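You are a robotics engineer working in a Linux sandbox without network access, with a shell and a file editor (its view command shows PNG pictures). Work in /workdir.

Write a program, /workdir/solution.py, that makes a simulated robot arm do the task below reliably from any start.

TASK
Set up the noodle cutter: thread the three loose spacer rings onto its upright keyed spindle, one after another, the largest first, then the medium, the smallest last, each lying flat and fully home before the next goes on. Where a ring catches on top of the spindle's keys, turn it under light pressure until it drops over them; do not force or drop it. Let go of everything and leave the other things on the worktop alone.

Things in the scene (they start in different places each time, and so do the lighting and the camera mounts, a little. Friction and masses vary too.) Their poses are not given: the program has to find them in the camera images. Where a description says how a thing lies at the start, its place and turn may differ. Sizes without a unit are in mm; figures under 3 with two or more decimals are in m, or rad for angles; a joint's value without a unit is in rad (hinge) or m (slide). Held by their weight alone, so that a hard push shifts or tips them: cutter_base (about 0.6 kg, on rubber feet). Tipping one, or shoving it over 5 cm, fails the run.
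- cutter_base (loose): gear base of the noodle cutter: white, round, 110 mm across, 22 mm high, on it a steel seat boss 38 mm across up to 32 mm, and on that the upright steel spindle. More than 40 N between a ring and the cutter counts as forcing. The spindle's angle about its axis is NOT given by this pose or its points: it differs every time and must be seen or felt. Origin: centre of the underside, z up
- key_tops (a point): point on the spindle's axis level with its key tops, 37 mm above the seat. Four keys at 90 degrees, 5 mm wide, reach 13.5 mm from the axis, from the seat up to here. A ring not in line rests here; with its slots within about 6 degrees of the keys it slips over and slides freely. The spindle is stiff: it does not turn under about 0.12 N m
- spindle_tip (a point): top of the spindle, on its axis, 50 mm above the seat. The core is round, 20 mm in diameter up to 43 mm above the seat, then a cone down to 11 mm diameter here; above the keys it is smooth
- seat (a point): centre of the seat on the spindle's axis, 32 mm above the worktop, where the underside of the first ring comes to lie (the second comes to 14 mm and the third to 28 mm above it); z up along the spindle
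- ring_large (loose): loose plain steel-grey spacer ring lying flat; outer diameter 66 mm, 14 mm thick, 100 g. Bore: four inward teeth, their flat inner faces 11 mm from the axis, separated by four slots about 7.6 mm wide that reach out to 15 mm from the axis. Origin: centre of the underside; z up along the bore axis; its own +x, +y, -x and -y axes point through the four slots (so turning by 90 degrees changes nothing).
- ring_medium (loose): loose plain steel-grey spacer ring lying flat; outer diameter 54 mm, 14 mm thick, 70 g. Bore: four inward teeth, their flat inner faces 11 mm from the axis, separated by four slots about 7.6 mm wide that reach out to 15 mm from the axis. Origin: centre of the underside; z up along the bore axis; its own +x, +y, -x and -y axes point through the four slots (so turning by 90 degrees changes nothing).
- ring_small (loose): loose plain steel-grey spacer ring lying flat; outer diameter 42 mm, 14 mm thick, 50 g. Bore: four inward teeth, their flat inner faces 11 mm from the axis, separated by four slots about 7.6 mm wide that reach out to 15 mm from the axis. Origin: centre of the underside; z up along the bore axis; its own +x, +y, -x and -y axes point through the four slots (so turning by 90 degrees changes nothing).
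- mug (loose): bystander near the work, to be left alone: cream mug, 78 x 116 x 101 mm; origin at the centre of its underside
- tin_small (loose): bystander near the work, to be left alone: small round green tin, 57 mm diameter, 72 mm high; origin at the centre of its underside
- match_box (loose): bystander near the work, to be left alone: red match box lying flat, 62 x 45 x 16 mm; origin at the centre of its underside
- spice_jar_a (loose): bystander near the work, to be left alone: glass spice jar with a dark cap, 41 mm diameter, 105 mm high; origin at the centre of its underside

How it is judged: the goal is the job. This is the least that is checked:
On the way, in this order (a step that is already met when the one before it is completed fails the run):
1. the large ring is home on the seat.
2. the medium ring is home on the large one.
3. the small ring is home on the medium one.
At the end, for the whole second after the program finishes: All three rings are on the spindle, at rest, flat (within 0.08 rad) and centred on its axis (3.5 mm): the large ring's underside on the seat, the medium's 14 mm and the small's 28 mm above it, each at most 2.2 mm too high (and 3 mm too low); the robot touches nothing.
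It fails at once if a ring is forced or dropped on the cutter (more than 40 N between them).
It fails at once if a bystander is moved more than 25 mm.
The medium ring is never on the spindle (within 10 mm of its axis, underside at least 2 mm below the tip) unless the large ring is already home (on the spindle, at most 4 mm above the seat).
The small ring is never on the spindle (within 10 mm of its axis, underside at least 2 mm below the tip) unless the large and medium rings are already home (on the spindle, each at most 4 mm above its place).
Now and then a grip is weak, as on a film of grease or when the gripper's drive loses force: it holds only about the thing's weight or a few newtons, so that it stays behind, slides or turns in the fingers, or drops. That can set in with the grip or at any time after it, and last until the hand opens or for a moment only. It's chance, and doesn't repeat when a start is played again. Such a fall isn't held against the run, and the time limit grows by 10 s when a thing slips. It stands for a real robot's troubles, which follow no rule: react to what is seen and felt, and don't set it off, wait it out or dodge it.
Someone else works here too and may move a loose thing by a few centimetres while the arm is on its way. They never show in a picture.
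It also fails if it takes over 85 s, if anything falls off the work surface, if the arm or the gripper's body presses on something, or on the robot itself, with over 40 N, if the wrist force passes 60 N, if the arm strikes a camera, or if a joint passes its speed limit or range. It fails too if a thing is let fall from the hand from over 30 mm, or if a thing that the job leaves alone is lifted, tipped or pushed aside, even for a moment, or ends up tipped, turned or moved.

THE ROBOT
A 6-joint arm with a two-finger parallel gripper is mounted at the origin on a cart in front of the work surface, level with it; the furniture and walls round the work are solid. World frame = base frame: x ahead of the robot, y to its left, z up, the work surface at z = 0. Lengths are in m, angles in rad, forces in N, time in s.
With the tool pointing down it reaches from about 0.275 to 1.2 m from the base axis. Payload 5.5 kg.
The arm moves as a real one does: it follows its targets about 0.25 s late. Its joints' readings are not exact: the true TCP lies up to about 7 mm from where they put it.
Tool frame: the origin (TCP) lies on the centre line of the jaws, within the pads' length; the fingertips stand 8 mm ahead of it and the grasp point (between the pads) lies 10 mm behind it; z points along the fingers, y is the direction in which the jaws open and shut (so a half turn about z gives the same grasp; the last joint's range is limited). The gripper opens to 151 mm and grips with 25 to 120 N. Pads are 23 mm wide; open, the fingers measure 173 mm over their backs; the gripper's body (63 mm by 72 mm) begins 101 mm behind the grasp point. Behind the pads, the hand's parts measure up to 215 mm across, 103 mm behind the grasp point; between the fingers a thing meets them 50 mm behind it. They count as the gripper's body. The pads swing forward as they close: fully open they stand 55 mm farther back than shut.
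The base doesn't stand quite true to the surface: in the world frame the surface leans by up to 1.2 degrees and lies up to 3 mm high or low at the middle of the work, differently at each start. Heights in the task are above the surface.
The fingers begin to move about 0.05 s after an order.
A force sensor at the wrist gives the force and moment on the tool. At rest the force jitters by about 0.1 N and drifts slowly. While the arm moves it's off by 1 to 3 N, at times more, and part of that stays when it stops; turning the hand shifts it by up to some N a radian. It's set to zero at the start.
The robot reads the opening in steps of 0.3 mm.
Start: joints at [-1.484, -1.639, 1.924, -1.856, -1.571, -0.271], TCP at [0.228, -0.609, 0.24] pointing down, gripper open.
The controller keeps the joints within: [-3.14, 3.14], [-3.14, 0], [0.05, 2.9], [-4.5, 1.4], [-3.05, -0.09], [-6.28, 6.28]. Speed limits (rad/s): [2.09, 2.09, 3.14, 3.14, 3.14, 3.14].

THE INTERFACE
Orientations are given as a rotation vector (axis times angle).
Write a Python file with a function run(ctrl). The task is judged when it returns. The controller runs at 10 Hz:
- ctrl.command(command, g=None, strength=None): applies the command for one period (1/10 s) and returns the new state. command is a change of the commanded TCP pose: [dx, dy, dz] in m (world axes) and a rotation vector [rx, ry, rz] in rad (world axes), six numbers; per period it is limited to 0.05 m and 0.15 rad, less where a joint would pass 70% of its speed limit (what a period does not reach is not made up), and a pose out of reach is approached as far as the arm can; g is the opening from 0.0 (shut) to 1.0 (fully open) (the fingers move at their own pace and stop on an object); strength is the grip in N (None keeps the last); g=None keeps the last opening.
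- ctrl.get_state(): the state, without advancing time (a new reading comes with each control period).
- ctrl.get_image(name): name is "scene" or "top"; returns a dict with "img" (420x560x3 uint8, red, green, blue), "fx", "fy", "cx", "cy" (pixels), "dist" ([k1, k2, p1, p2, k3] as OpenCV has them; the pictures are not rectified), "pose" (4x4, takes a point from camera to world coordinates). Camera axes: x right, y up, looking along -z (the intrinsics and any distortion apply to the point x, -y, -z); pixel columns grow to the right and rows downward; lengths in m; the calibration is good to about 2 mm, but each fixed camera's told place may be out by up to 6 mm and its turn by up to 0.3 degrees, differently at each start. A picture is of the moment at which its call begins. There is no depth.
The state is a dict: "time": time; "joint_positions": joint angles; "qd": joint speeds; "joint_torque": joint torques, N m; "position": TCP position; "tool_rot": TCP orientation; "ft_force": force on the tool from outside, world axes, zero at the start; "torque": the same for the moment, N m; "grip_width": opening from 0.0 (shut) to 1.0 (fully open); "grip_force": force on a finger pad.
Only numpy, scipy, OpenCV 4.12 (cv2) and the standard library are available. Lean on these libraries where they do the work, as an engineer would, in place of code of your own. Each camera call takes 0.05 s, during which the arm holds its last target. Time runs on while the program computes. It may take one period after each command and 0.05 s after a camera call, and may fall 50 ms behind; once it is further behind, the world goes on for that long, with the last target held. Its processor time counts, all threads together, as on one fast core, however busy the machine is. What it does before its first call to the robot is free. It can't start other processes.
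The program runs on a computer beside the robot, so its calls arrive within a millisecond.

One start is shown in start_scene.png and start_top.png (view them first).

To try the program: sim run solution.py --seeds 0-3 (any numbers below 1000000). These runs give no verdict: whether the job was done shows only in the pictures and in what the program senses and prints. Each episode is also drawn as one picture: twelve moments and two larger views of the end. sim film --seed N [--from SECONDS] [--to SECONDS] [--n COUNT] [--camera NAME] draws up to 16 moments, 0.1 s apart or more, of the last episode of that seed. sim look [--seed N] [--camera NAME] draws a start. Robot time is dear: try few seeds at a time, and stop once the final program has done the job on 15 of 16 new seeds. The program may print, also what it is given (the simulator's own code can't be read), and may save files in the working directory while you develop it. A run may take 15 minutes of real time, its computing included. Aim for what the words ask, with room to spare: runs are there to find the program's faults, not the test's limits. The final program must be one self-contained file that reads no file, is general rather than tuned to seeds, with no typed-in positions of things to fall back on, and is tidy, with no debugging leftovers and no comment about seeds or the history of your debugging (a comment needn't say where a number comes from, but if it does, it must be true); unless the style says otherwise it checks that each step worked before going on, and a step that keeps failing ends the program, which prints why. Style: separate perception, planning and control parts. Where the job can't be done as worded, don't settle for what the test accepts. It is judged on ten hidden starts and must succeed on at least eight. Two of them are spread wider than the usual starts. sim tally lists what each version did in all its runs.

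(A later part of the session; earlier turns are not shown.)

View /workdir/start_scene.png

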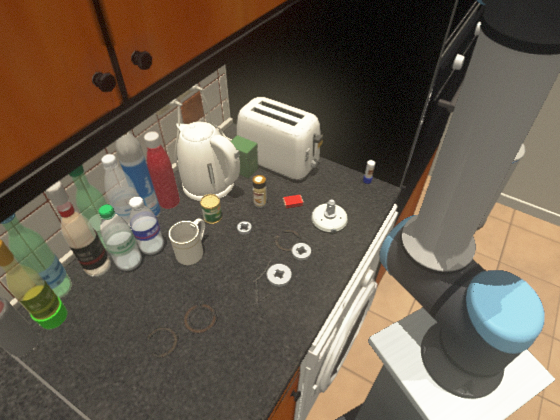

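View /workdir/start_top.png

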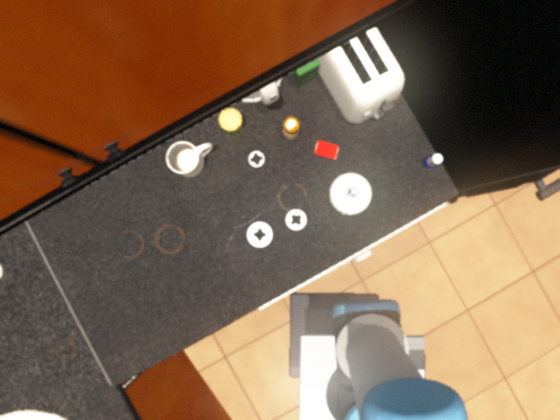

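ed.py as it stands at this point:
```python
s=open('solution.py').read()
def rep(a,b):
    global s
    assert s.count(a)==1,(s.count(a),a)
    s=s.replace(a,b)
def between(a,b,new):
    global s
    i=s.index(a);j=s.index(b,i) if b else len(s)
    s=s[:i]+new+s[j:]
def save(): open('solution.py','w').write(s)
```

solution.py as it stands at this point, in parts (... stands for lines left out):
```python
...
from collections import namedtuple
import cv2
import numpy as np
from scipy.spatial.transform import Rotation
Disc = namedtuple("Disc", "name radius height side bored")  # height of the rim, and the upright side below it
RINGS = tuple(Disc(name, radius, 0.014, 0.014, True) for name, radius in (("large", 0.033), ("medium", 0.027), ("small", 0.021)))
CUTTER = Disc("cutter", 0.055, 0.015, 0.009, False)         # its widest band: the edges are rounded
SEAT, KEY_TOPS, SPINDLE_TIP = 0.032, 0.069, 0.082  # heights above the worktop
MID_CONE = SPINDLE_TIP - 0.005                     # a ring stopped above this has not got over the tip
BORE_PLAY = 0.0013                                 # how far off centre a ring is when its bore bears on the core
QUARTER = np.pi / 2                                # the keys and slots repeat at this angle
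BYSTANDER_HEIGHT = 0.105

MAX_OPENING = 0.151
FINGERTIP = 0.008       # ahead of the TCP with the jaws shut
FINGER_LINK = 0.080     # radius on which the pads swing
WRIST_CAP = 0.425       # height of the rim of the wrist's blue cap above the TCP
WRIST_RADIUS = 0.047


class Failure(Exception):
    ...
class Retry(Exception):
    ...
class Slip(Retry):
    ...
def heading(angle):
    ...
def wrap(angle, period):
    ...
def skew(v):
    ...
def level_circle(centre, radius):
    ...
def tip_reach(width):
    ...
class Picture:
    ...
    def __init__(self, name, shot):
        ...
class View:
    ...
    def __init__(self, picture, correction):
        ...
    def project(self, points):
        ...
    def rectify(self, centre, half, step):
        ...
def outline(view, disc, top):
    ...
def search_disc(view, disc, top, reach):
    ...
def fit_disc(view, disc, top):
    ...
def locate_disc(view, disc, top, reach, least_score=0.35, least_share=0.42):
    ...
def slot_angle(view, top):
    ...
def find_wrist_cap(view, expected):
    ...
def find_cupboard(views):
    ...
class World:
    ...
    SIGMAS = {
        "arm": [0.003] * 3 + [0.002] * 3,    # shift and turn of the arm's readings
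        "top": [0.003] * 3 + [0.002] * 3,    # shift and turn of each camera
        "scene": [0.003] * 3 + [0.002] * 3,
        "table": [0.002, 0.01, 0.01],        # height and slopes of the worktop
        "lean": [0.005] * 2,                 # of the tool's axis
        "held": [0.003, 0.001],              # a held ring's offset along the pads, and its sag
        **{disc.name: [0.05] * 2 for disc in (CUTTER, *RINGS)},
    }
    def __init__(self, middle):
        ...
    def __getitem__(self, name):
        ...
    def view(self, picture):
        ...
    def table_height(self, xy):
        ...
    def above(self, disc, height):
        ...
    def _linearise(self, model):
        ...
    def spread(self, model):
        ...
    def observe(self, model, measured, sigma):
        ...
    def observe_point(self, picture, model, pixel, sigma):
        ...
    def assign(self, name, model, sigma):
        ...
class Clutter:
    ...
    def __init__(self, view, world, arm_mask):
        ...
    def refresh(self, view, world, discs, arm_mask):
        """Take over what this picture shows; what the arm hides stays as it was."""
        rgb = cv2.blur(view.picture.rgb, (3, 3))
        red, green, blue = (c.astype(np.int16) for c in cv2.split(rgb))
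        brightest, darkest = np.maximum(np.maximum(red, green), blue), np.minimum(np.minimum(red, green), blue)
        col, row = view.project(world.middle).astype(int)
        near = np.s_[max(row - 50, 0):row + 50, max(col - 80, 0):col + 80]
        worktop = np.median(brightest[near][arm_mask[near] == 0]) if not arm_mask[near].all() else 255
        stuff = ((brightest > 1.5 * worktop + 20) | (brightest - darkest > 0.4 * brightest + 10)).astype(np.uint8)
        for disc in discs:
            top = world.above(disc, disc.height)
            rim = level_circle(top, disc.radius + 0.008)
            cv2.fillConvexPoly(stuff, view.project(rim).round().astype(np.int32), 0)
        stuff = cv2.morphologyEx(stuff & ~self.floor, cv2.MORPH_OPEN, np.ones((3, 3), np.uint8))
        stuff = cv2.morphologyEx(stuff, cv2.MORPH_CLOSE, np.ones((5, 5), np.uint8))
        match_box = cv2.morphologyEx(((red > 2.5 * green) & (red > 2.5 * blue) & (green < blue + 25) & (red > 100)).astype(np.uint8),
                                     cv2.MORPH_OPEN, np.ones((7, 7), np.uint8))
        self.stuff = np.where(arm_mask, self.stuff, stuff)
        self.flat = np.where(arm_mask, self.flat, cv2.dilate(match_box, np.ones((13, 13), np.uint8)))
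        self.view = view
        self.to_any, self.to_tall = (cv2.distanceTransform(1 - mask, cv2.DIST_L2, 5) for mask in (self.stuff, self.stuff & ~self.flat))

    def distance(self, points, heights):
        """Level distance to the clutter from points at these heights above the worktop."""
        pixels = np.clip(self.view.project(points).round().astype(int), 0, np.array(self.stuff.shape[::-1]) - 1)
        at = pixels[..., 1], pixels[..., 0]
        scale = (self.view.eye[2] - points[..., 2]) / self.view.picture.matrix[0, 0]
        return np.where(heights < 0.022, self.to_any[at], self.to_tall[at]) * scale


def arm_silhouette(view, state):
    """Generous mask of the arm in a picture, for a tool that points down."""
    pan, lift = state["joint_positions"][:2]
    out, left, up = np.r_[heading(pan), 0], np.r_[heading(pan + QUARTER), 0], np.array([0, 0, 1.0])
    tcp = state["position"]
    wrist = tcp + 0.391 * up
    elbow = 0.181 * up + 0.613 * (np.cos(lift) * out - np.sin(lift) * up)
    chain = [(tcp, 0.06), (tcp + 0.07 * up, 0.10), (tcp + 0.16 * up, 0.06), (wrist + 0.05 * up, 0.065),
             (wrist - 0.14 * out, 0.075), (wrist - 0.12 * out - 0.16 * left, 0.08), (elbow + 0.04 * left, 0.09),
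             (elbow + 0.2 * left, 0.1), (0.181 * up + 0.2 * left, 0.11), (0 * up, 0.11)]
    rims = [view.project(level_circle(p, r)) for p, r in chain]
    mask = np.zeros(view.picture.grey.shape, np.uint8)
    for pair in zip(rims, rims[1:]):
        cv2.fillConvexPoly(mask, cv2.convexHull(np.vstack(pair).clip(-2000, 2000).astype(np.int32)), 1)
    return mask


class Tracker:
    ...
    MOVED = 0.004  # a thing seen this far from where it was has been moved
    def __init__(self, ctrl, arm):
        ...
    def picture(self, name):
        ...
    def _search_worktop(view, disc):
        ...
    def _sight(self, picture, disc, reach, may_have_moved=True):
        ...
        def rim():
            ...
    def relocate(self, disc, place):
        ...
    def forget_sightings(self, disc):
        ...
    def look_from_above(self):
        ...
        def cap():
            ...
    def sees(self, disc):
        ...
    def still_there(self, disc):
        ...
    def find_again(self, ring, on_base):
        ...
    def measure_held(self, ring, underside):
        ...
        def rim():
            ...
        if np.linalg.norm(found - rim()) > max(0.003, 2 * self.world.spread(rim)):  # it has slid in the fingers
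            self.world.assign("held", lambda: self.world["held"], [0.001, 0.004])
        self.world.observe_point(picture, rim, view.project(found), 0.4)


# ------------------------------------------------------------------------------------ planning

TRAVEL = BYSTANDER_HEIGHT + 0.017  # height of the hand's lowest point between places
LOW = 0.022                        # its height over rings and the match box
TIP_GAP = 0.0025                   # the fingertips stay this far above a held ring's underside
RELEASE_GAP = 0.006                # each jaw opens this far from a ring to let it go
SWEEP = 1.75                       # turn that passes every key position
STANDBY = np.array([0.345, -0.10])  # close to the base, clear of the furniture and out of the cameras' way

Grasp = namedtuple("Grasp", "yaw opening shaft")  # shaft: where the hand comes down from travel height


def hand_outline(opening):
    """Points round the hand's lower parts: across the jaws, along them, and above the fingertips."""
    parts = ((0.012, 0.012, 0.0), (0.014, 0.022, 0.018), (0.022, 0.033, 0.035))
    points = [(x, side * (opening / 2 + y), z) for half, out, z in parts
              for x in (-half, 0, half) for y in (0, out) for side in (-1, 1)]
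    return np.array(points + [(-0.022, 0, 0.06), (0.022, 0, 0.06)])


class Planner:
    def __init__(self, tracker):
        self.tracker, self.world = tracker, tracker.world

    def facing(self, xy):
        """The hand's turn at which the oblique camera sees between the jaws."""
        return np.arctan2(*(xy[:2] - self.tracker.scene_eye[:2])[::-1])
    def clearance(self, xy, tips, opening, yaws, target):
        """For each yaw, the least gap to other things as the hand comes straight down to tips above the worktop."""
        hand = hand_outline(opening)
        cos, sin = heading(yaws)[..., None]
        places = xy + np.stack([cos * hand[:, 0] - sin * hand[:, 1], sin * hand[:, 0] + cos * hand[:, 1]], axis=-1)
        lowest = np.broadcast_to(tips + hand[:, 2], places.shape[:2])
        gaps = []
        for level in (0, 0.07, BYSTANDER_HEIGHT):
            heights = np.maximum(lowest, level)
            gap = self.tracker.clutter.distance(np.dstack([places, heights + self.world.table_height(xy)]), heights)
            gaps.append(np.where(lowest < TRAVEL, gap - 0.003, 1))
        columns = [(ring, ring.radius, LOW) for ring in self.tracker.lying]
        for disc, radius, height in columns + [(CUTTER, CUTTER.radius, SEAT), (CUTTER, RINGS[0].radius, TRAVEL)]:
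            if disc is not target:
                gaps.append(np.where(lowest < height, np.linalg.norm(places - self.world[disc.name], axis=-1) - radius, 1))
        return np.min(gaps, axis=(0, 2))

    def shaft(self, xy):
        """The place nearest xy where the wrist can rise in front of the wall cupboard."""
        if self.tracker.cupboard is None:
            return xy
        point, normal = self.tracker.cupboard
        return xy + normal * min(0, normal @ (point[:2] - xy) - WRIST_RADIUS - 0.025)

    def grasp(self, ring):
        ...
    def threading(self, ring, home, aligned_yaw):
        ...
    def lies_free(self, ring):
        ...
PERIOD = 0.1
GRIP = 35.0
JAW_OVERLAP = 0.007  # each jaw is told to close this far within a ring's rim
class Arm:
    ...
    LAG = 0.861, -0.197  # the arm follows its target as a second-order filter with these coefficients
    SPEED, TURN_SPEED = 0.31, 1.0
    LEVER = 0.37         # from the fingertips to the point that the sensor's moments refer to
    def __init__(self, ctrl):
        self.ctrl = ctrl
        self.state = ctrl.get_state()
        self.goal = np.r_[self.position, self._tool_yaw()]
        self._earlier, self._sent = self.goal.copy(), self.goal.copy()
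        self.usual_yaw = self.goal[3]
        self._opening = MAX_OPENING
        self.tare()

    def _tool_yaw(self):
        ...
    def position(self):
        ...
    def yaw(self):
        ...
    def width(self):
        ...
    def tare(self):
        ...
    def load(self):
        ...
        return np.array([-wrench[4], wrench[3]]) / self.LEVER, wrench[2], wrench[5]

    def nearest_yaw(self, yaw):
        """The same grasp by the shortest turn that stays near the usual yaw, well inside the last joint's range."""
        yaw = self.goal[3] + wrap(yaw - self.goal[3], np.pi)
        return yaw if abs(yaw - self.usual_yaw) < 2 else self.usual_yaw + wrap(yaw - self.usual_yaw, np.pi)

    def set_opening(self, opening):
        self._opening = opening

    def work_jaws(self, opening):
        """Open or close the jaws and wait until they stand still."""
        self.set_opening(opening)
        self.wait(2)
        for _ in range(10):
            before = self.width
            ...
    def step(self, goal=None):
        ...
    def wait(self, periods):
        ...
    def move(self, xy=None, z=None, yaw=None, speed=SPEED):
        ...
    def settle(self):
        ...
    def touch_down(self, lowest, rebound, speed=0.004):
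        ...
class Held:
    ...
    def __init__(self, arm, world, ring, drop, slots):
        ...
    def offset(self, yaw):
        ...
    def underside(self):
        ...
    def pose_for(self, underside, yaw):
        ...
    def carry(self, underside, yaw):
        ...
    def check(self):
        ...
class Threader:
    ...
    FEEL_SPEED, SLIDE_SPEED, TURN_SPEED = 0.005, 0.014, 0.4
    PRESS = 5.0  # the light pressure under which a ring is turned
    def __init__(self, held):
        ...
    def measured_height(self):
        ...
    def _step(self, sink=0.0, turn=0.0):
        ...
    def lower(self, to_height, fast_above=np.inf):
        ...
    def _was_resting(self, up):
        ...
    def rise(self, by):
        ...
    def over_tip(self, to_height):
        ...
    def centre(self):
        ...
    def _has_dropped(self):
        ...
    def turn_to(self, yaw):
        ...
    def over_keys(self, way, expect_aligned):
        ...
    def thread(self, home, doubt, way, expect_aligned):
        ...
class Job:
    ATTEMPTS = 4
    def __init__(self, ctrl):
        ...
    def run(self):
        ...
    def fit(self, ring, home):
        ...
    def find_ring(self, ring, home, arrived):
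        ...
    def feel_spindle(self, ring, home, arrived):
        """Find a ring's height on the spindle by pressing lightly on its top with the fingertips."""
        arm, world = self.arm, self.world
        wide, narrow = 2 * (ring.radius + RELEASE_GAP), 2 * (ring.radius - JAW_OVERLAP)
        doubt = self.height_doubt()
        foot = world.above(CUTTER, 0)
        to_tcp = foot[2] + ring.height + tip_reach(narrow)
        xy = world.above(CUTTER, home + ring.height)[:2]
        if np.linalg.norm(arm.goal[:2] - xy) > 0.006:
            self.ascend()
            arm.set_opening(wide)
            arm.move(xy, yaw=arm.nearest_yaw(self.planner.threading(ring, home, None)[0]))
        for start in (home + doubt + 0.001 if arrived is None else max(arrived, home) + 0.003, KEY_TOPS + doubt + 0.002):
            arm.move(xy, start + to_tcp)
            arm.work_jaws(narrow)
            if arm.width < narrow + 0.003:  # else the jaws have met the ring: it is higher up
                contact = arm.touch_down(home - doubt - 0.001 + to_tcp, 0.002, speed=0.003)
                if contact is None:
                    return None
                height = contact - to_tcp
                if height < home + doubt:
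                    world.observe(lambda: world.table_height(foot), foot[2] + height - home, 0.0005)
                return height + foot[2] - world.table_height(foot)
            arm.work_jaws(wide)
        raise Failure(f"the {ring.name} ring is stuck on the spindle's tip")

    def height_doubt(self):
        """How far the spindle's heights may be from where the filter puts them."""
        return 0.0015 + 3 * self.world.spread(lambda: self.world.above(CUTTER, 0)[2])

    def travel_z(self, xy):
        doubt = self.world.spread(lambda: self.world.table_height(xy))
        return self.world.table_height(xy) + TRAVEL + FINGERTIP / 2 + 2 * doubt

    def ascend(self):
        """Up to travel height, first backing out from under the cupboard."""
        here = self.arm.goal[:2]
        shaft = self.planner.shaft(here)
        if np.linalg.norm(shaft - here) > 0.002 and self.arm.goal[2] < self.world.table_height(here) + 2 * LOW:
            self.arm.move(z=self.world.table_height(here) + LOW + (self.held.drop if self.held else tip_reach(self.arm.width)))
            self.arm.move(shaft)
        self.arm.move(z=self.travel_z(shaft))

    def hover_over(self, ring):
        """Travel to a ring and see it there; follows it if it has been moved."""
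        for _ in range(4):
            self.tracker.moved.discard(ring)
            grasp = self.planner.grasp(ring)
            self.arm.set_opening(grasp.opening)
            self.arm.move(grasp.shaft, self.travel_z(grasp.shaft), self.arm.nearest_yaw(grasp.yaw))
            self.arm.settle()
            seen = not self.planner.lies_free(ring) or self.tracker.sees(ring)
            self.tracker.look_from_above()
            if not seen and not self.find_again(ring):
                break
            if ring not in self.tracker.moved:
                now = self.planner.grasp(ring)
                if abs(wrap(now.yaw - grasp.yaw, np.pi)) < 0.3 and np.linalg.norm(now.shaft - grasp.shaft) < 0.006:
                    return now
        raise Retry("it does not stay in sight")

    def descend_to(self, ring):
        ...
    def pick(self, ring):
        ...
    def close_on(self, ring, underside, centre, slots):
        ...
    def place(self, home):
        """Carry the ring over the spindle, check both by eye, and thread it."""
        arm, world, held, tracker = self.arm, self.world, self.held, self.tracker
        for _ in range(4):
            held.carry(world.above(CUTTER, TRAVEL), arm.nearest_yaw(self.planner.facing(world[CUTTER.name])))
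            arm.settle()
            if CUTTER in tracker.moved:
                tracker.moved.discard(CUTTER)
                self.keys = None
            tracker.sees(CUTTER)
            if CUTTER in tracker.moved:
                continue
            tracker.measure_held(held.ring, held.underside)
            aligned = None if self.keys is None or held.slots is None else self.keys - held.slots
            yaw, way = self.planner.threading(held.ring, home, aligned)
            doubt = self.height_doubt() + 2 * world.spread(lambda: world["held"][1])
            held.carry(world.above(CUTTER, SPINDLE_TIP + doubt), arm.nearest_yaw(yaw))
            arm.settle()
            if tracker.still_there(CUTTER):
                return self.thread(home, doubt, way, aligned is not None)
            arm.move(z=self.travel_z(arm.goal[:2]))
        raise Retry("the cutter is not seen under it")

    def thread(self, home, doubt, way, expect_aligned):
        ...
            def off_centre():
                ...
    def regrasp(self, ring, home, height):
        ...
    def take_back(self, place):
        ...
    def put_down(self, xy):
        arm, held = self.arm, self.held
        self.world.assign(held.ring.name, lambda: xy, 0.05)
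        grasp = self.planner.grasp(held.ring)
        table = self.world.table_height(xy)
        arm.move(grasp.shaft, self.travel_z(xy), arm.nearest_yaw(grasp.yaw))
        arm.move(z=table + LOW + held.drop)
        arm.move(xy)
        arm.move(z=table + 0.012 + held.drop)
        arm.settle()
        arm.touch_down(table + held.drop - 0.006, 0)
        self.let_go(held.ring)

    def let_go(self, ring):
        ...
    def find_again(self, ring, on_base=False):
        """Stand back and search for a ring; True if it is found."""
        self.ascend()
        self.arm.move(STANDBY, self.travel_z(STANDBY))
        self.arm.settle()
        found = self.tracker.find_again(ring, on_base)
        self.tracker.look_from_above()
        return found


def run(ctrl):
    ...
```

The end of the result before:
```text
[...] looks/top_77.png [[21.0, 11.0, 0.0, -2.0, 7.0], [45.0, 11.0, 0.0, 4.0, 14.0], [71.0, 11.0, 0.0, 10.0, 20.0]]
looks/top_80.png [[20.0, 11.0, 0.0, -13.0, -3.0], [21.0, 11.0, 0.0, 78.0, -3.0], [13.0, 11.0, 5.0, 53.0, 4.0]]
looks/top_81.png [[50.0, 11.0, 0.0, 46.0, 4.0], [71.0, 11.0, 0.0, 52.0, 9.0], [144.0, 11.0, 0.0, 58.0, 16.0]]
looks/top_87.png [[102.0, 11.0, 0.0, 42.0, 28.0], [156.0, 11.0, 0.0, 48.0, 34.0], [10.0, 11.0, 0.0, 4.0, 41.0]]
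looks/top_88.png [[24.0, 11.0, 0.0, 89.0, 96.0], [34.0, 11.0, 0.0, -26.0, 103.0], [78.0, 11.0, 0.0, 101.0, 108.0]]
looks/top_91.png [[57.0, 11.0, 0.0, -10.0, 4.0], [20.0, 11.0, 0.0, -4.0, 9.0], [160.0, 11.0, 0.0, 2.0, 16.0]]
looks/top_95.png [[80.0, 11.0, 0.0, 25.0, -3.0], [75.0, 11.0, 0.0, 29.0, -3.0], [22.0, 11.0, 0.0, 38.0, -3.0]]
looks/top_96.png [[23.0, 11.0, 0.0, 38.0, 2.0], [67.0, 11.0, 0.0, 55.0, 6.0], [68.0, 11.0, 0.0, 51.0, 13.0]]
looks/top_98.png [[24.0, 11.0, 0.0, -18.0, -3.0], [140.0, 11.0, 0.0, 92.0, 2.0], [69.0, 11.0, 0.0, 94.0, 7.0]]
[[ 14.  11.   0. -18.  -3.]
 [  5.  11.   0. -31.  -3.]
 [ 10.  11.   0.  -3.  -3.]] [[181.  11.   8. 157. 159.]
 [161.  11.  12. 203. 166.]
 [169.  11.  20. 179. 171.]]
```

```bash
cd /workdir; python3 - <<'E'
from ed import *
between("        self.to_any, self.to_tall =","def arm_silhouette",'''        _, labels, stats, _ = cv2.connectedComponentsWithStats(self.stuff)
        area = stats[:, cv2.CC_STAT_AREA] * (view.eye[2] / view.picture.matrix[0, 0]) ** 2
        bulky = self.stuff & (area > 0.013)[labels]  # larger than any bystander, so perhaps taller too
        self.distances = np.array([cv2.distanceTransform(1 - mask, cv2.DIST_L2, 5)
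                                   for mask in (self.stuff, self.stuff & ~self.flat, bulky)])

    def distance(self, points, heights):
        """Level distance from points to the clutter that reaches these heights above the worktop."""
        cols, rows = np.moveaxis(self.view.project(points).round().astype(int), -1, 0)
        pixels = self.distances[np.digitize(heights, [LOW, TRAVEL]), rows.clip(0, self.stuff.shape[0] - 1),
                                cols.clip(0, self.stuff.shape[1] - 1)]
        return pixels * (self.view.eye[2] - points[..., 2]) / self.view.picture.matrix[0, 0]


''')
rep('''TRAVEL = BYSTANDER_HEIGHT + 0.017  # height of the hand's lowest point between places
LOW = 0.022                        # its height over rings and the match box
''','')
rep('''BYSTANDER_HEIGHT = 0.105
''','''BYSTANDER_HEIGHT = 0.105
TRAVEL = BYSTANDER_HEIGHT + 0.017  # height of the hand's lowest point between places
LOW = 0.022                        # its height over rings and the match box
''')
between("def hand_outline","class Planner",'''def hand_outline(xy, yaws, opening):
    """Places of points round the hand's lower parts for each yaw, and their heights above the fingertips."""
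    parts = ((0.012, 0.012, 0.0), (0.014, 0.022, 0.018), (0.022, 0.033, 0.035))  # half width, thickness, height
    points = [(x, side * (opening / 2 + y), z) for half, out, z in parts
              for x in (-half, 0, half) for y in (0, out) for side in (-1, 1)]
    x, y, z = np.array(points + [(-0.022, 0, 0.06), (0.022, 0, 0.06)]).T
    cos, sin = heading(yaws)[..., None]
    return np.reshape(xy, (-1, 1, 2)) + np.dstack([cos * x - sin * y, sin * x + cos * y]), np.tile(z, (len(yaws), 1))


''')
between("        hand = hand_outline(opening)","        gaps = []",'''        places, above_tips = hand_outline(xy, yaws, opening)
        lowest = tips + above_tips
''')
rep('''    def shaft(self, xy):''','''    def route(self, start, end, opening):
        """Poses that lead from start to end at travel height, drawn in towards the base to pass bulky things."""
        def gap(poses):
            path = np.vstack([np.linspace(a, b, 12) for a, b in zip([start, *poses], poses)])
            places = hand_outline(path[:, :2], path[:, 3], opening)[0]
            halfway_up = np.full(places.shape[:2], BYSTANDER_HEIGHT / 2)
            return self.tracker.clutter.distance(np.dstack([places, halfway_up]), np.full_like(halfway_up, TRAVEL)).min()

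        def drawn_in(pose, by):
            reach = np.linalg.norm(pose[:2])
            return np.r_[pose[:2] * min(reach, max(reach - by, 0.45)) / reach, pose[2:]]

        routes = [[end]] + [[drawn_in(start, by), drawn_in(end, by), end] for by in (0.04, 0.08)]
        return max(routes, key=lambda poses: min(gap(poses), 0.015) - 0.001 * len(poses))

    def shaft(self, xy):''')
rep('''    def ascend(self):''','''    def travel(self, xy, yaw=None):
        """Go to xy at travel height."""
        arm = self.arm
        end = np.r_[xy, self.travel_z(xy), arm.goal[3] if yaw is None else arm.nearest_yaw(yaw)]
        for pose in self.planner.route(arm.goal, end, max(arm.width, arm.opening)):
            arm.move(pose[:2], pose[2], pose[3])

    def ascend(self):''')
rep("self.arm.move(grasp.shaft, self.travel_z(grasp.shaft), self.arm.nearest_yaw(grasp.yaw))","self.travel(grasp.shaft, grasp.yaw)")
rep("arm.move(grasp.shaft, self.travel_z(xy), arm.nearest_yaw(grasp.yaw))","self.travel(grasp.shaft, grasp.yaw)")
rep("        self.arm.move(STANDBY, self.travel_z(STANDBY))\n","        self.travel(STANDBY)\n")
rep("arm.move(xy, yaw=arm.nearest_yaw(self.planner.threading(ring, home, None)[0]))","self.travel(xy, self.planner.threading(ring, home, None)[0])")
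rep('''            held.carry(world.above(CUTTER, TRAVEL), arm.nearest_yaw(self.planner.facing(world[CUTTER.name])))
            arm.settle()
''','''            yaw = arm.nearest_yaw(self.planner.facing(world[CUTTER.name]))
            self.travel(held.pose_for(world.above(CUTTER, TRAVEL), yaw)[:2], yaw)
            arm.settle()
            held.check()
''')
rep('''    def set_opening(self, opening):
        self._opening = opening

''','')
import re
s2=re.sub(r'(\w[\w.]*)\.set_opening\((.*)\)\n',r'\1.opening = \2\n',__import__('ed').s).replace('self._opening','self.opening')
open('solution.py','w').write(s2)
E
sed -n '/^class Tracker/,$p' solution.py; awk 'length>120' solution.py | wc -l; python3 -m pyflakes solution.py
```

```text
class Tracker:
    """Keeps the world model up to date from the two cameras."""

    MOVED = 0.004  # a thing seen this far from where it was has been moved

    def __init__(self, ctrl, arm):
        self.ctrl, self.arm = ctrl, arm
        self.lying = list(RINGS)  # rings on the worktop
        self.slots = {}           # direction of each lying ring's slots, where known
        self.moved = set()        # things found moved since the flag was last cleared
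        self.counted = set()      # sightings that the filter already has
        top, scene = self.picture("top"), self.picture("scene")
        self.scene_eye = scene.eye
        told = View(top, np.eye(4)[:3])
        places = {disc: self._search_worktop(told, disc) for disc in (CUTTER, *RINGS)}
        for disc, place in places.items():
            if place is None:
                raise Failure(f"the {disc.name}{' ring' * disc.bored} is not seen on the worktop")
        self.world = World(np.mean(list(places.values()), axis=0)[:2])
        for disc, place in places.items():
            self.world.assign(disc.name, lambda: place[:2], 0.05)
            self._sight(top, disc, 0.01)
        for disc in places:
            self._sight(scene, disc, 0.03, may_have_moved=False)
        view = self.world.view(top)
        self.clutter = Clutter(view, self.world, arm_silhouette(view, arm.state))
        self.cupboard_pictures = top, scene
        self.cupboard = None

    def picture(self, name):
        return Picture(name, self.ctrl.get_image(name))

    @staticmethod
    def _search_worktop(view, disc):
        return locate_disc(view, disc, np.r_[view.eye[:2], disc.height], 0.45, 0.7, 0.7 if disc.bored else 0.4)

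    def _sight(self, picture, disc, reach, may_have_moved=True):
        """Look for a thing near its last place and tell the filter; True if it was seen."""
        def rim():
            return self.world.above(disc, disc.height)

        view = self.world.view(picture)
        found = locate_disc(view, disc, rim(), self.MOVED if may_have_moved else reach)
        if may_have_moved and (found is None or np.linalg.norm(found - rim()) > self.MOVED):
            found = locate_disc(view, disc, rim(), reach, 0.65 if disc.bored else 0.5, 0.55)
            if found is not None and np.linalg.norm(found - rim()) > self.MOVED:
                self.relocate(disc, found)
        if found is None:
            return False
        if (disc, picture.name) not in self.counted:
            self.counted.add((disc, picture.name))
            self.world.observe_point(picture, rim, view.project(found), 0.2)
            if picture.name == "top" and disc.bored:
                self.slots[disc] = slot_angle(view, found)
        return True

    def relocate(self, disc, place):
        self.world.assign(disc.name, lambda: place[:2], 0.05)
        self.forget_sightings(disc)
        self.slots.pop(disc, None)
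        self.moved.add(disc)

    def forget_sightings(self, disc):
        self.counted -= {(disc, "top"), (disc, "scene")}

    def look_from_above(self):
        """Calibrate on the wrist's cap, and update whatever the arm does not hide."""
        picture, world = self.picture("top"), self.world

        def cap():
            return self.arm.position + WRIST_CAP * np.r_[world["lean"], 1]

        pixel = find_wrist_cap(world.view(picture), cap())
        if pixel is not None:
            slant = np.linalg.norm((cap() - picture.eye)[:2]) / (picture.eye - cap())[2]
            world.observe_point(picture, cap, pixel, 0.5 + 4 * slant)  # seen aslant, the cap's side blurs its centre
        view = world.view(picture)
        hidden = arm_silhouette(view, self.arm.state)
        for disc in (CUTTER, *self.lying):
            cols, rows = view.project(level_circle(world.above(disc, disc.height), disc.radius)).astype(int).T
            if not hidden[rows.clip(0, hidden.shape[0] - 1), cols.clip(0, hidden.shape[1] - 1)].any():
                self._sight(picture, disc, 0.08)
        self.clutter.refresh(world.view(picture), world, (CUTTER, *self.lying), hidden)
        if self.cupboard is None:
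            self.cupboard = find_cupboard([world.view(p) for p in self.cupboard_pictures])

    def sees(self, disc):
        """Look for a thing under the hand with the oblique camera."""
        return self._sight(self.picture("scene"), disc, 0.08)

    def still_there(self, disc):
        """Whether a thing that the hand partly hides is where it was."""
        picture, before = self.picture("scene"), self.world.above(disc, disc.height)
        found, share = fit_disc(self.world.view(picture), disc, before)
        if share > 0.3 and np.linalg.norm(found - before) < self.MOVED:
            return True
        return self._sight(picture, disc, 0.08) and disc not in self.moved

    def find_again(self, ring, on_base):
        """Search the worktop, or the cutter's base, for a ring that is not where it should be; True if it is there."""
        top = self.picture("top")
        view = self.world.view(top)
        if on_base:  # against the white it shows only part of its outline
            found = locate_disc(view, ring, self.world.above(CUTTER, CUTTER.height), CUTTER.radius + ring.radius, 0.3, 0.3)
        else:
            found = self._search_worktop(view, ring)
        if ring in self.lying:
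            self.lying.remove(ring)
        if found is None or np.linalg.norm(found[:2] - self.world[CUTTER.name]) < 0.04:
            return False
        self.relocate(ring, found)
        if on_base:  # a tilted ring would mislead the calibration
            self.counted |= {(ring, "top"), (ring, "scene")}
        else:
            self._sight(top, ring, 0.01)
        self.lying.append(ring)
        return True

    def measure_held(self, ring, underside):
        """Refine where the ring sits in the hand; underside() gives its place from the filter's state."""
        def rim():
            return underside() + [0, 0, ring.height]

        picture = self.picture("scene")
        view = self.world.view(picture)
        found = locate_disc(view, ring, rim(), 0.014)
        if found is None:
            return
        if np.linalg.norm(found - rim()) > max(0.003, 2 * self.world.spread(rim)):  # it has slid in the fingers
            self.world.assign("held", lambda: self.world["held"], [0.001, 0.004])
        self.world.observe_point(picture, rim, view.project(found), 0.4)


# ------------------------------------------------------------------------------------ planning

TIP_GAP = 0.0025                   # the fingertips stay this far above a held ring's underside
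RELEASE_GAP = 0.006                # each jaw opens this far from a ring to let it go
SWEEP = 1.75                       # turn that passes every key position
STANDBY = np.array([0.345, -0.10])  # close to the base, clear of the furniture and out of the cameras' way

Grasp = namedtuple("Grasp", "yaw opening shaft")  # shaft: where the hand comes down from travel height


def hand_outline(xy, yaws, opening):
    """Places of points round the hand's lower parts for each yaw, and their heights above the fingertips."""
    parts = ((0.012, 0.012, 0.0), (0.014, 0.022, 0.018), (0.022, 0.033, 0.035))  # half width, thickness, height
    points = [(x, side * (opening / 2 + y), z) for half, out, z in parts
              for x in (-half, 0, half) for y in (0, out) for side in (-1, 1)]
    x, y, z = np.array(points + [(-0.022, 0, 0.06), (0.022, 0, 0.06)]).T
    cos, sin = heading(yaws)[..., None]
    return np.reshape(xy, (-1, 1, 2)) + np.dstack([cos * x - sin * y, sin * x + cos * y]), np.tile(z, (len(yaws), 1))


class Planner:
    def __init__(self, tracker):
        self.tracker, self.world = tracker, tracker.world

    def facing(self, xy):
        """The hand's turn at which the oblique camera sees between the jaws."""
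        return np.arctan2(*(xy[:2] - self.tracker.scene_eye[:2])[::-1])

    def clearance(self, xy, tips, opening, yaws, target):
        """For each yaw, the least gap to other things as the hand comes straight down to tips above the worktop."""
        places, above_tips = hand_outline(xy, yaws, opening)
        lowest = tips + above_tips
        gaps = []
        for level in (0, 0.07, BYSTANDER_HEIGHT):
            heights = np.maximum(lowest, level)
            gap = self.tracker.clutter.distance(np.dstack([places, heights + self.world.table_height(xy)]), heights)
            gaps.append(np.where(lowest < TRAVEL, gap - 0.003, 1))
        columns = [(ring, ring.radius, LOW) for ring in self.tracker.lying]
        for disc, radius, height in columns + [(CUTTER, CUTTER.radius, SEAT), (CUTTER, RINGS[0].radius, TRAVEL)]:
            if disc is not target:
                gaps.append(np.where(lowest < height, np.linalg.norm(places - self.world[disc.name], axis=-1) - radius, 1))
        return np.min(gaps, axis=(0, 2))

    def route(self, start, end, opening):
        """Poses that lead from start to end at travel height, drawn in towards the base to pass bulky things."""
        def gap(poses):
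            path = np.vstack([np.linspace(a, b, 12) for a, b in zip([start, *poses], poses)])
            places = hand_outline(path[:, :2], path[:, 3], opening)[0]
            halfway_up = np.full(places.shape[:2], BYSTANDER_HEIGHT / 2)
            return self.tracker.clutter.distance(np.dstack([places, halfway_up]), np.full_like(halfway_up, TRAVEL)).min()

        def drawn_in(pose, by):
            reach = np.linalg.norm(pose[:2])
            return np.r_[pose[:2] * min(reach, max(reach - by, 0.45)) / reach, pose[2:]]

        routes = [[end]] + [[drawn_in(start, by), drawn_in(end, by), end] for by in (0.04, 0.08)]
        return max(routes, key=lambda poses: min(gap(poses), 0.015) - 0.001 * len(poses))

    def shaft(self, xy):
        """The place nearest xy where the wrist can rise in front of the wall cupboard."""
        if self.tracker.cupboard is None:
            return xy
        point, normal = self.tracker.cupboard
        return xy + normal * min(0, normal @ (point[:2] - xy) - WRIST_RADIUS - 0.025)

    def grasp(self, ring):
        xy = self.world[ring.name]
        shaft = self.shaft(xy)
        turns = np.radians(np.arange(-90, 90, 5))
        yaws = self.facing(xy) + turns
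        options = []
        for jaw_gap, penalty in ((0.011, 0), (0.007, 0.006)):
            opening = 2 * (ring.radius + jaw_gap)
            gaps = self.clearance(xy, 0, opening, yaws, ring)
            for place in np.linspace(shaft, xy, int(np.ceil(np.linalg.norm(shaft - xy) / 0.015)), endpoint=False):
                gaps = np.minimum(gaps, self.clearance(place, LOW, opening, yaws, ring))
            merit = np.minimum(gaps, 0.02) - 0.004 * np.abs(turns) - penalty
            best = np.argmax(merit)
            options.append((merit[best], gaps[best], Grasp(yaws[best], opening, shaft)))
        _, gap, grasp = max(options, key=lambda option: option[0])
        if gap < -0.002:
            raise Failure(f"there is no room for the fingers round the {ring.name} ring")
        return grasp

    def threading(self, ring, home, aligned_yaw):
        """Yaw at which to meet the keys, and the direction to turn in. aligned_yaw is None if the keys are unknown."""
        xy, step = self.world[CUTTER.name], QUARTER / 18
        facing = self.facing(xy)
        first = facing if aligned_yaw is None else facing + wrap(aligned_yaw - facing, step)
        yaws = first + step * np.arange(-18, 18)
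        gaps = np.minimum(self.clearance(xy, home, 2 * (ring.radius + RELEASE_GAP), yaws, CUTTER), 0.02)
        options = []
        for i, yaw in enumerate(yaws):
            if aligned_yaw is None or abs(wrap(yaw - aligned_yaw, QUARTER)) < step / 2:
                for way in (1, -1):
                    swept = gaps[(i + way * np.arange(-2, int(SWEEP / step))) % len(yaws)].min()
                    merit = swept if aligned_yaw is None else gaps[i] + 0.1 * swept
                    options.append((merit - 0.002 * abs(yaw + 0.3 * way * (aligned_yaw is None) - facing), yaw, way))
        return max(options)[1:]

    def lies_free(self, ring):
        """False if the ring overlaps something, and so cannot be lying flat on the worktop."""
        xy = self.world[ring.name]
        others = [disc for disc in (CUTTER, *self.tracker.lying) if disc is not ring]
        return all(np.linalg.norm(xy - self.world[d.name]) > ring.radius + d.radius - 0.004 for d in others)


# ------------------------------------------------------------------------------------- control

PERIOD = 0.1
GRIP = 35.0
JAW_OVERLAP = 0.007  # each jaw is told to close this far within a ring's rim


class Arm:
    """Moves the downward-pointing hand. A pose is x, y, z and the yaw of the tool's x axis."""

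    LAG = 0.861, -0.197  # the arm follows its target as a second-order filter with these coefficients
    SPEED, TURN_SPEED = 0.31, 1.0
    LEVER = 0.37         # from the fingertips to the point that the sensor's moments refer to

    def __init__(self, ctrl):
        self.ctrl = ctrl
        self.state = ctrl.get_state()
        self.goal = np.r_[self.position, self._tool_yaw()]
        self._earlier, self._sent = self.goal.copy(), self.goal.copy()
        self.usual_yaw = self.goal[3]
        self.opening = MAX_OPENING
        self.tare()

    def _tool_yaw(self):
        return np.arctan2(*Rotation.from_rotvec(self.state["tool_rot"]).as_matrix()[1::-1, 0])

    @property
    def position(self):
        return np.array(self.state["position"])

    @property
    def yaw(self):
        return self.goal[3] + wrap(self._tool_yaw() - self.goal[3], 2 * np.pi)

    @property
    def width(self):
        return self.state["grip_width"] * MAX_OPENING

    def tare(self):
        self._zero = np.r_[self.state["ft_force"], self.state["torque"]]

    def load(self):
        """Sideways force, upward force and twist on the fingertips. The moments give the finer sideways reading."""
        wrench = np.r_[self.state["ft_force"], self.state["torque"]] - self._zero
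        return np.array([-wrench[4], wrench[3]]) / self.LEVER, wrench[2], wrench[5]

    def nearest_yaw(self, yaw):
        """The same grasp by the shortest turn that stays near the usual yaw, well inside the last joint's range."""
        yaw = self.goal[3] + wrap(yaw - self.goal[3], np.pi)
        return yaw if abs(yaw - self.usual_yaw) < 2 else self.usual_yaw + wrap(yaw - self.usual_yaw, np.pi)

    def work_jaws(self, opening):
        """Open or close the jaws and wait until they stand still."""
        self.opening = opening
        self.wait(2)
        for _ in range(10):
            before = self.width
            self.wait(1)
            if abs(before - self.width) < 0.0005:
                return

    def step(self, goal=None):
        """One period towards goal. The target leads the goal so as to cancel the arm's lag."""
        goal = self.goal if goal is None else np.array(goal, float)
        change = (goal - self.LAG[0] * self.goal - self.LAG[1] * self._earlier) / (1 - sum(self.LAG)) - self._sent
< truncated lines 306-516 >
            self._step(np.clip(2e-5 * (self.PRESS - up), -0.0002, 0.0002), way * self.TURN_SPEED * PERIOD)
        return self.weak and self._has_dropped()

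    def over_keys(self, way, expect_aligned):
        back, ahead = self.yaw - way * 0.17, self.yaw + way * SWEEP
        if expect_aligned and self.turn_to(back) or self.turn_to(ahead):
            return
        self.centre()
        if not (self.lower(self.key_height - 0.0025) is None or self.turn_to(back)):
            raise (Slip if self.weak else Retry)("it does not drop over the keys")

    def thread(self, home, doubt, way, expect_aligned):
        """Bring the ring home. doubt is how far the heights may be out. Returns where it was felt to arrive, or None."""
        self.key_height = self.over_tip(KEY_TOPS - doubt)
        if self.key_height is not None:
            self.over_keys(way, expect_aligned)
            home, doubt = home + self.key_height - KEY_TOPS, 0.0015
        stopped_at = self.lower(home - doubt - 0.005, fast_above=home + doubt)
        if stopped_at is not None and stopped_at > home + doubt + 0.003:
            raise (Slip if self.weak else Retry)("it stops short of its place")
        if self.weak:
            print(f"{self.held.ring.name} ring: it slid in the fingers on the spindle")
        return stopped_at


class Job:
    ATTEMPTS = 4

    def __init__(self, ctrl):
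        self.arm = Arm(ctrl)
        self.tracker = Tracker(ctrl, self.arm)
        self.world = self.tracker.world
        self.planner = Planner(self.tracker)
        self.keys = None  # direction of the spindle's keys, once felt
        self.held = None

    def run(self):
        self.arm.opening = 2 * RINGS[0].radius + 0.022
        self.arm.usual_yaw = self.arm.nearest_yaw(self.planner.facing(self.world.middle))
        self.arm.move(STANDBY, self.travel_z(STANDBY), self.arm.usual_yaw)
        self.arm.settle()
        self.tracker.look_from_above()
        for index, ring in enumerate(RINGS):
            self.fit(ring, SEAT + index * ring.height)

    def fit(self, ring, home):
        """Put one ring on the spindle, starting afresh from wherever it is found after a mishap."""
        height, first_place = None, self.world[ring.name]  # height: of the ring's underside, once on the spindle
        for _ in range(self.ATTEMPTS):
            arrived = None
            try:
                if height is not None:
                    arrived = self.regrasp(ring, home, height)
                else:
                    if not self.planner.lies_free(ring):
                        self.pick(ring)
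                        self.put_down(first_place)
                        raise Retry("it lay askew and has been laid flat")
                    self.pick(ring)
                    first_place = self.world[ring.name]
                    arrived = self.place(home)
            except Retry as reason:
                print(f"{ring.name} ring: {reason}")
                if self.held and not isinstance(reason, Slip):
                    self.take_back(first_place)
            self.let_go(ring)
            height = self.find_ring(ring, home, arrived)
            if height is not None and height < home + 0.003:
                return self.ascend()
        raise Failure(f"the {ring.name} ring is not home after {self.ATTEMPTS} attempts")

    def find_ring(self, ring, home, arrived):
        """Height of the ring's underside if it is on the spindle; None if it is found on the worktop."""
        at_spindle = np.linalg.norm(self.arm.position - self.world.above(CUTTER, (home + SPINDLE_TIP) / 2)) < 0.05
        height = self.feel_spindle(ring, home, arrived) if at_spindle else None
        if height is None and not self.find_again(ring):
            height = None if at_spindle else self.feel_spindle(ring, home, None)
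            if height is None and not self.find_again(ring, on_base=True):
                raise Failure(f"the {ring.name} ring is not found on the worktop or the cutter")
        return height

    def feel_spindle(self, ring, home, arrived):
        """Find a ring's height on the spindle by pressing lightly on its top with the fingertips."""
        arm, world = self.arm, self.world
        wide, narrow = 2 * (ring.radius + RELEASE_GAP), 2 * (ring.radius - JAW_OVERLAP)
        doubt = self.height_doubt()
        foot = world.above(CUTTER, 0)
        to_tcp = foot[2] + ring.height + tip_reach(narrow)
        xy = world.above(CUTTER, home + ring.height)[:2]
        if np.linalg.norm(arm.goal[:2] - xy) > 0.006:
            self.ascend()
            arm.opening = wide
            self.travel(xy, self.planner.threading(ring, home, None)[0])
        for start in (home + doubt + 0.001 if arrived is None else max(arrived, home) + 0.003, KEY_TOPS + doubt + 0.002):
            arm.move(xy, start + to_tcp)
            arm.work_jaws(narrow)
            if arm.width < narrow + 0.003:  # else the jaws have met the ring: it is higher up
                contact = arm.touch_down(home - doubt - 0.001 + to_tcp, 0.002, speed=0.003)
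                if contact is None:
                    return None
                height = contact - to_tcp
                if height < home + doubt:
                    world.observe(lambda: world.table_height(foot), foot[2] + height - home, 0.0005)
                return height + foot[2] - world.table_height(foot)
            arm.work_jaws(wide)
        raise Failure(f"the {ring.name} ring is stuck on the spindle's tip")

    def height_doubt(self):
        """How far the spindle's heights may be from where the filter puts them."""
        return 0.0015 + 3 * self.world.spread(lambda: self.world.above(CUTTER, 0)[2])

    def travel_z(self, xy):
        doubt = self.world.spread(lambda: self.world.table_height(xy))
        return self.world.table_height(xy) + TRAVEL + FINGERTIP / 2 + 2 * doubt

    def travel(self, xy, yaw=None):
        """Go to xy at travel height."""
        arm = self.arm
        end = np.r_[xy, self.travel_z(xy), arm.goal[3] if yaw is None else arm.nearest_yaw(yaw)]
        for pose in self.planner.route(arm.goal, end, max(arm.width, arm.opening)):
            arm.move(pose[:2], pose[2], pose[3])

    def ascend(self):
        """Up to travel height, first backing out from under the cupboard."""
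        here = self.arm.goal[:2]
        shaft = self.planner.shaft(here)
        if np.linalg.norm(shaft - here) > 0.002 and self.arm.goal[2] < self.world.table_height(here) + 2 * LOW:
            self.arm.move(z=self.world.table_height(here) + LOW + (self.held.drop if self.held else tip_reach(self.arm.width)))
            self.arm.move(shaft)
        self.arm.move(z=self.travel_z(shaft))

    def hover_over(self, ring):
        """Travel to a ring and see it there; follows it if it has been moved."""
        for _ in range(4):
            self.tracker.moved.discard(ring)
            grasp = self.planner.grasp(ring)
            self.arm.opening = grasp.opening
            self.travel(grasp.shaft, grasp.yaw)
            self.arm.settle()
            seen = not self.planner.lies_free(ring) or self.tracker.sees(ring)
            self.tracker.look_from_above()
            if not seen and not self.find_again(ring):
                break
            if ring not in self.tracker.moved:
                now = self.planner.grasp(ring)
                if abs(wrap(now.yaw - grasp.yaw, np.pi)) < 0.3 and np.linalg.norm(now.shaft - grasp.shaft) < 0.006:
                    return now
        raise Retry("it does not stay in sight")

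    def descend_to(self, ring):
        """Bring the open jaws down to just above a ring."""
        for _ in range(3):
            grasp, xy = self.hover_over(ring), self.world[ring.name]
            self.arm.opening = grasp.opening
            self.arm.move(grasp.shaft, self.world.table_height(xy) + LOW + tip_reach(grasp.opening), self.arm.nearest_yaw(grasp.yaw))
            self.arm.move(xy)
            self.arm.settle()
            if not self.planner.lies_free(ring) or self.tracker.still_there(ring):
                return
            self.ascend()
        raise Retry("it does not stay under the hand")

    def pick(self, ring):
        """Feel for the worktop either side of the ring, grasp the ring just above it, and lift."""
        arm, world = self.arm, self.world
        self.descend_to(ring)
        xy, open_reach, shut_reach = arm.goal[:2], tip_reach(arm.width), tip_reach(2 * ring.radius - 0.002)
        doubt = 0.001 + 2.5 * world.spread(lambda: world.table_height(xy))
        arm.move(z=min(arm.goal[2], world.table_height(xy) + doubt + open_reach), speed=0.06)
        arm.wait(1)
        slope = abs(world["table"][1:] @ heading(arm.yaw + QUARTER)) * (arm.width / 2 + 0.005)  # one finger lands first
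        contact = arm.touch_down(arm.goal[2] - 3 * doubt, TIP_GAP + shut_reach - open_reach - slope / 2)
        if contact is None:
            raise Failure("the worktop is not felt where it should be")
        table = contact - open_reach - slope
        if table > world.table_height(xy) + doubt + 0.003:
            raise Retry("the fingers landed on something")
        world.observe(lambda: world.table_height(xy), table, 0.0004)
        self.close_on(ring, table, lambda: world[ring.name], self.tracker.slots.get(ring))
        self.tracker.lying.remove(ring)
        self.ascend()
        self.held.check()

    def close_on(self, ring, underside, centre, slots):
        arm = self.arm
        arm.work_jaws(2 * (ring.radius - JAW_OVERLAP))
        if arm.state["grip_force"] < GRIP / 3:  # a feeble grip: take hold once more
            arm.work_jaws(2 * (ring.radius + RELEASE_GAP))
            arm.work_jaws(2 * (ring.radius - JAW_OVERLAP))
        if abs(arm.width - 2 * ring.radius + 0.001) > 0.005:
            raise Retry("the jaws did not close on it")
        self.world.assign("held", lambda: np.r_[(centre() - arm.position[:2]) @ heading(arm.yaw), 0], [0.0007, 0.0004])
        self.held = Held(arm, self.world, ring, arm.position[2] - underside, None if slots is None else slots - arm.yaw)

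    def place(self, home):
        """Carry the ring over the spindle, check both by eye, and thread it."""
        arm, world, held, tracker = self.arm, self.world, self.held, self.tracker
        for _ in range(4):
            yaw = arm.nearest_yaw(self.planner.facing(world[CUTTER.name]))
            self.travel(held.pose_for(world.above(CUTTER, TRAVEL), yaw)[:2], yaw)
            arm.settle()
            held.check()
            if CUTTER in tracker.moved:
                tracker.moved.discard(CUTTER)
                self.keys = None
            tracker.sees(CUTTER)
            if CUTTER in tracker.moved:
                continue
            tracker.measure_held(held.ring, held.underside)
            aligned = None if self.keys is None or held.slots is None else self.keys - held.slots
            yaw, way = self.planner.threading(held.ring, home, aligned)
            doubt = self.height_doubt() + 2 * world.spread(lambda: world["held"][1])
            held.carry(world.above(CUTTER, SPINDLE_TIP + doubt), arm.nearest_yaw(yaw))
            arm.settle()
            if tracker.still_there(CUTTER):
                return self.thread(home, doubt, way, aligned is not None)
            arm.move(z=self.travel_z(arm.goal[:2]))
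        raise Retry("the cutter is not seen under it")

    def thread(self, home, doubt, way, expect_aligned):
        world, held = self.world, self.held
        self.arm.wait(1)
        threader = Threader(held)
        stopped_at = threader.thread(home, doubt, way, expect_aligned)
        if held.slots is not None and (threader.key_yaw is not None or self.keys is None):
            self.keys = held.slots + (self.arm.yaw if threader.key_yaw is None else threader.key_yaw)
        on_core = [n for n in threader.nudges if (n[0] + held.offset(n[1]) - threader.foot)[2] < (threader.key_height or KEY_TOPS) + 0.003]
        for tcp, yaw, direction in on_core[::1 + len(on_core) // 6]:
            def off_centre():
                underside = tcp + held.offset(yaw)
                return (world.above(CUTTER, underside[2] - threader.foot[2]) - underside)[:2] @ direction

            world.observe(off_centre, BORE_PLAY, 0.0005)
        world.observe(lambda: (held.underside() - world.above(CUTTER, home))[:2], np.zeros(2), 0.0007)
        world.assign(CUTTER.name, lambda: world[CUTTER.name], 0.0005)
        self.tracker.forget_sightings(CUTTER)
        return stopped_at

    def regrasp(self, ring, home, height):
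        """Take a fresh hold of a ring that is caught on the spindle, and thread it on."""
        arm, world = self.arm, self.world
        print(f"{ring.name} ring: caught {1000 * (height - home):.0f} mm above its place, taking hold again")
        yaw, way = self.planner.threading(ring, home, None)
        rest = world.above(CUTTER, height)
        arm.opening = 2 * (ring.radius + RELEASE_GAP)
        arm.move(rest[:2], yaw=arm.nearest_yaw(yaw))
        arm.wait(2)
        arm.move(z=rest[2] + TIP_GAP + tip_reach(2 * ring.radius))
        arm.settle()
        self.close_on(ring, rest[2], lambda: world.above(CUTTER, height)[:2], None)
        arm.move(z=arm.goal[2] + 0.002)
        arm.wait(2)
        return self.thread(home, 0.003, way, False)

    def take_back(self, place):
        """Draw a ring that will not go on back off the spindle, and lay it on the worktop."""
        try:
            threader = Threader(self.held)
            threader.shift = (self.held.underside() - self.world.above(CUTTER, threader.height))[:2]
            threader.rise(SPINDLE_TIP + 0.005 - threader.height)
            self.ascend()
            self.put_down(place)
        except Retry as reason:
            print(f"{self.held.ring.name} ring: {reason}")

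    def put_down(self, xy):
        arm, held = self.arm, self.held
        self.world.assign(held.ring.name, lambda: xy, 0.05)
        grasp = self.planner.grasp(held.ring)
        table = self.world.table_height(xy)
        self.travel(grasp.shaft, grasp.yaw)
        arm.move(z=table + LOW + held.drop)
        arm.move(xy)
        arm.move(z=table + 0.012 + held.drop)
        arm.settle()
        arm.touch_down(table + held.drop - 0.006, 0)
        self.let_go(held.ring)

    def let_go(self, ring):
        self.held = None
        if self.arm.width < 2 * (ring.radius + RELEASE_GAP) - 0.001:
            self.arm.work_jaws(2 * (ring.radius + RELEASE_GAP))

    def find_again(self, ring, on_base=False):
        """Stand back and search for a ring; True if it is found."""
        self.ascend()
        self.travel(STANDBY)
        self.arm.settle()
        found = self.tracker.find_again(ring, on_base)
        self.tracker.look_from_above()
        return found


def run(ctrl):
    try:
        Job(ctrl).run()
        print("All three rings are home.")
    except Failure as reason:
        print(f"Stopped: {reason}.")
13
```

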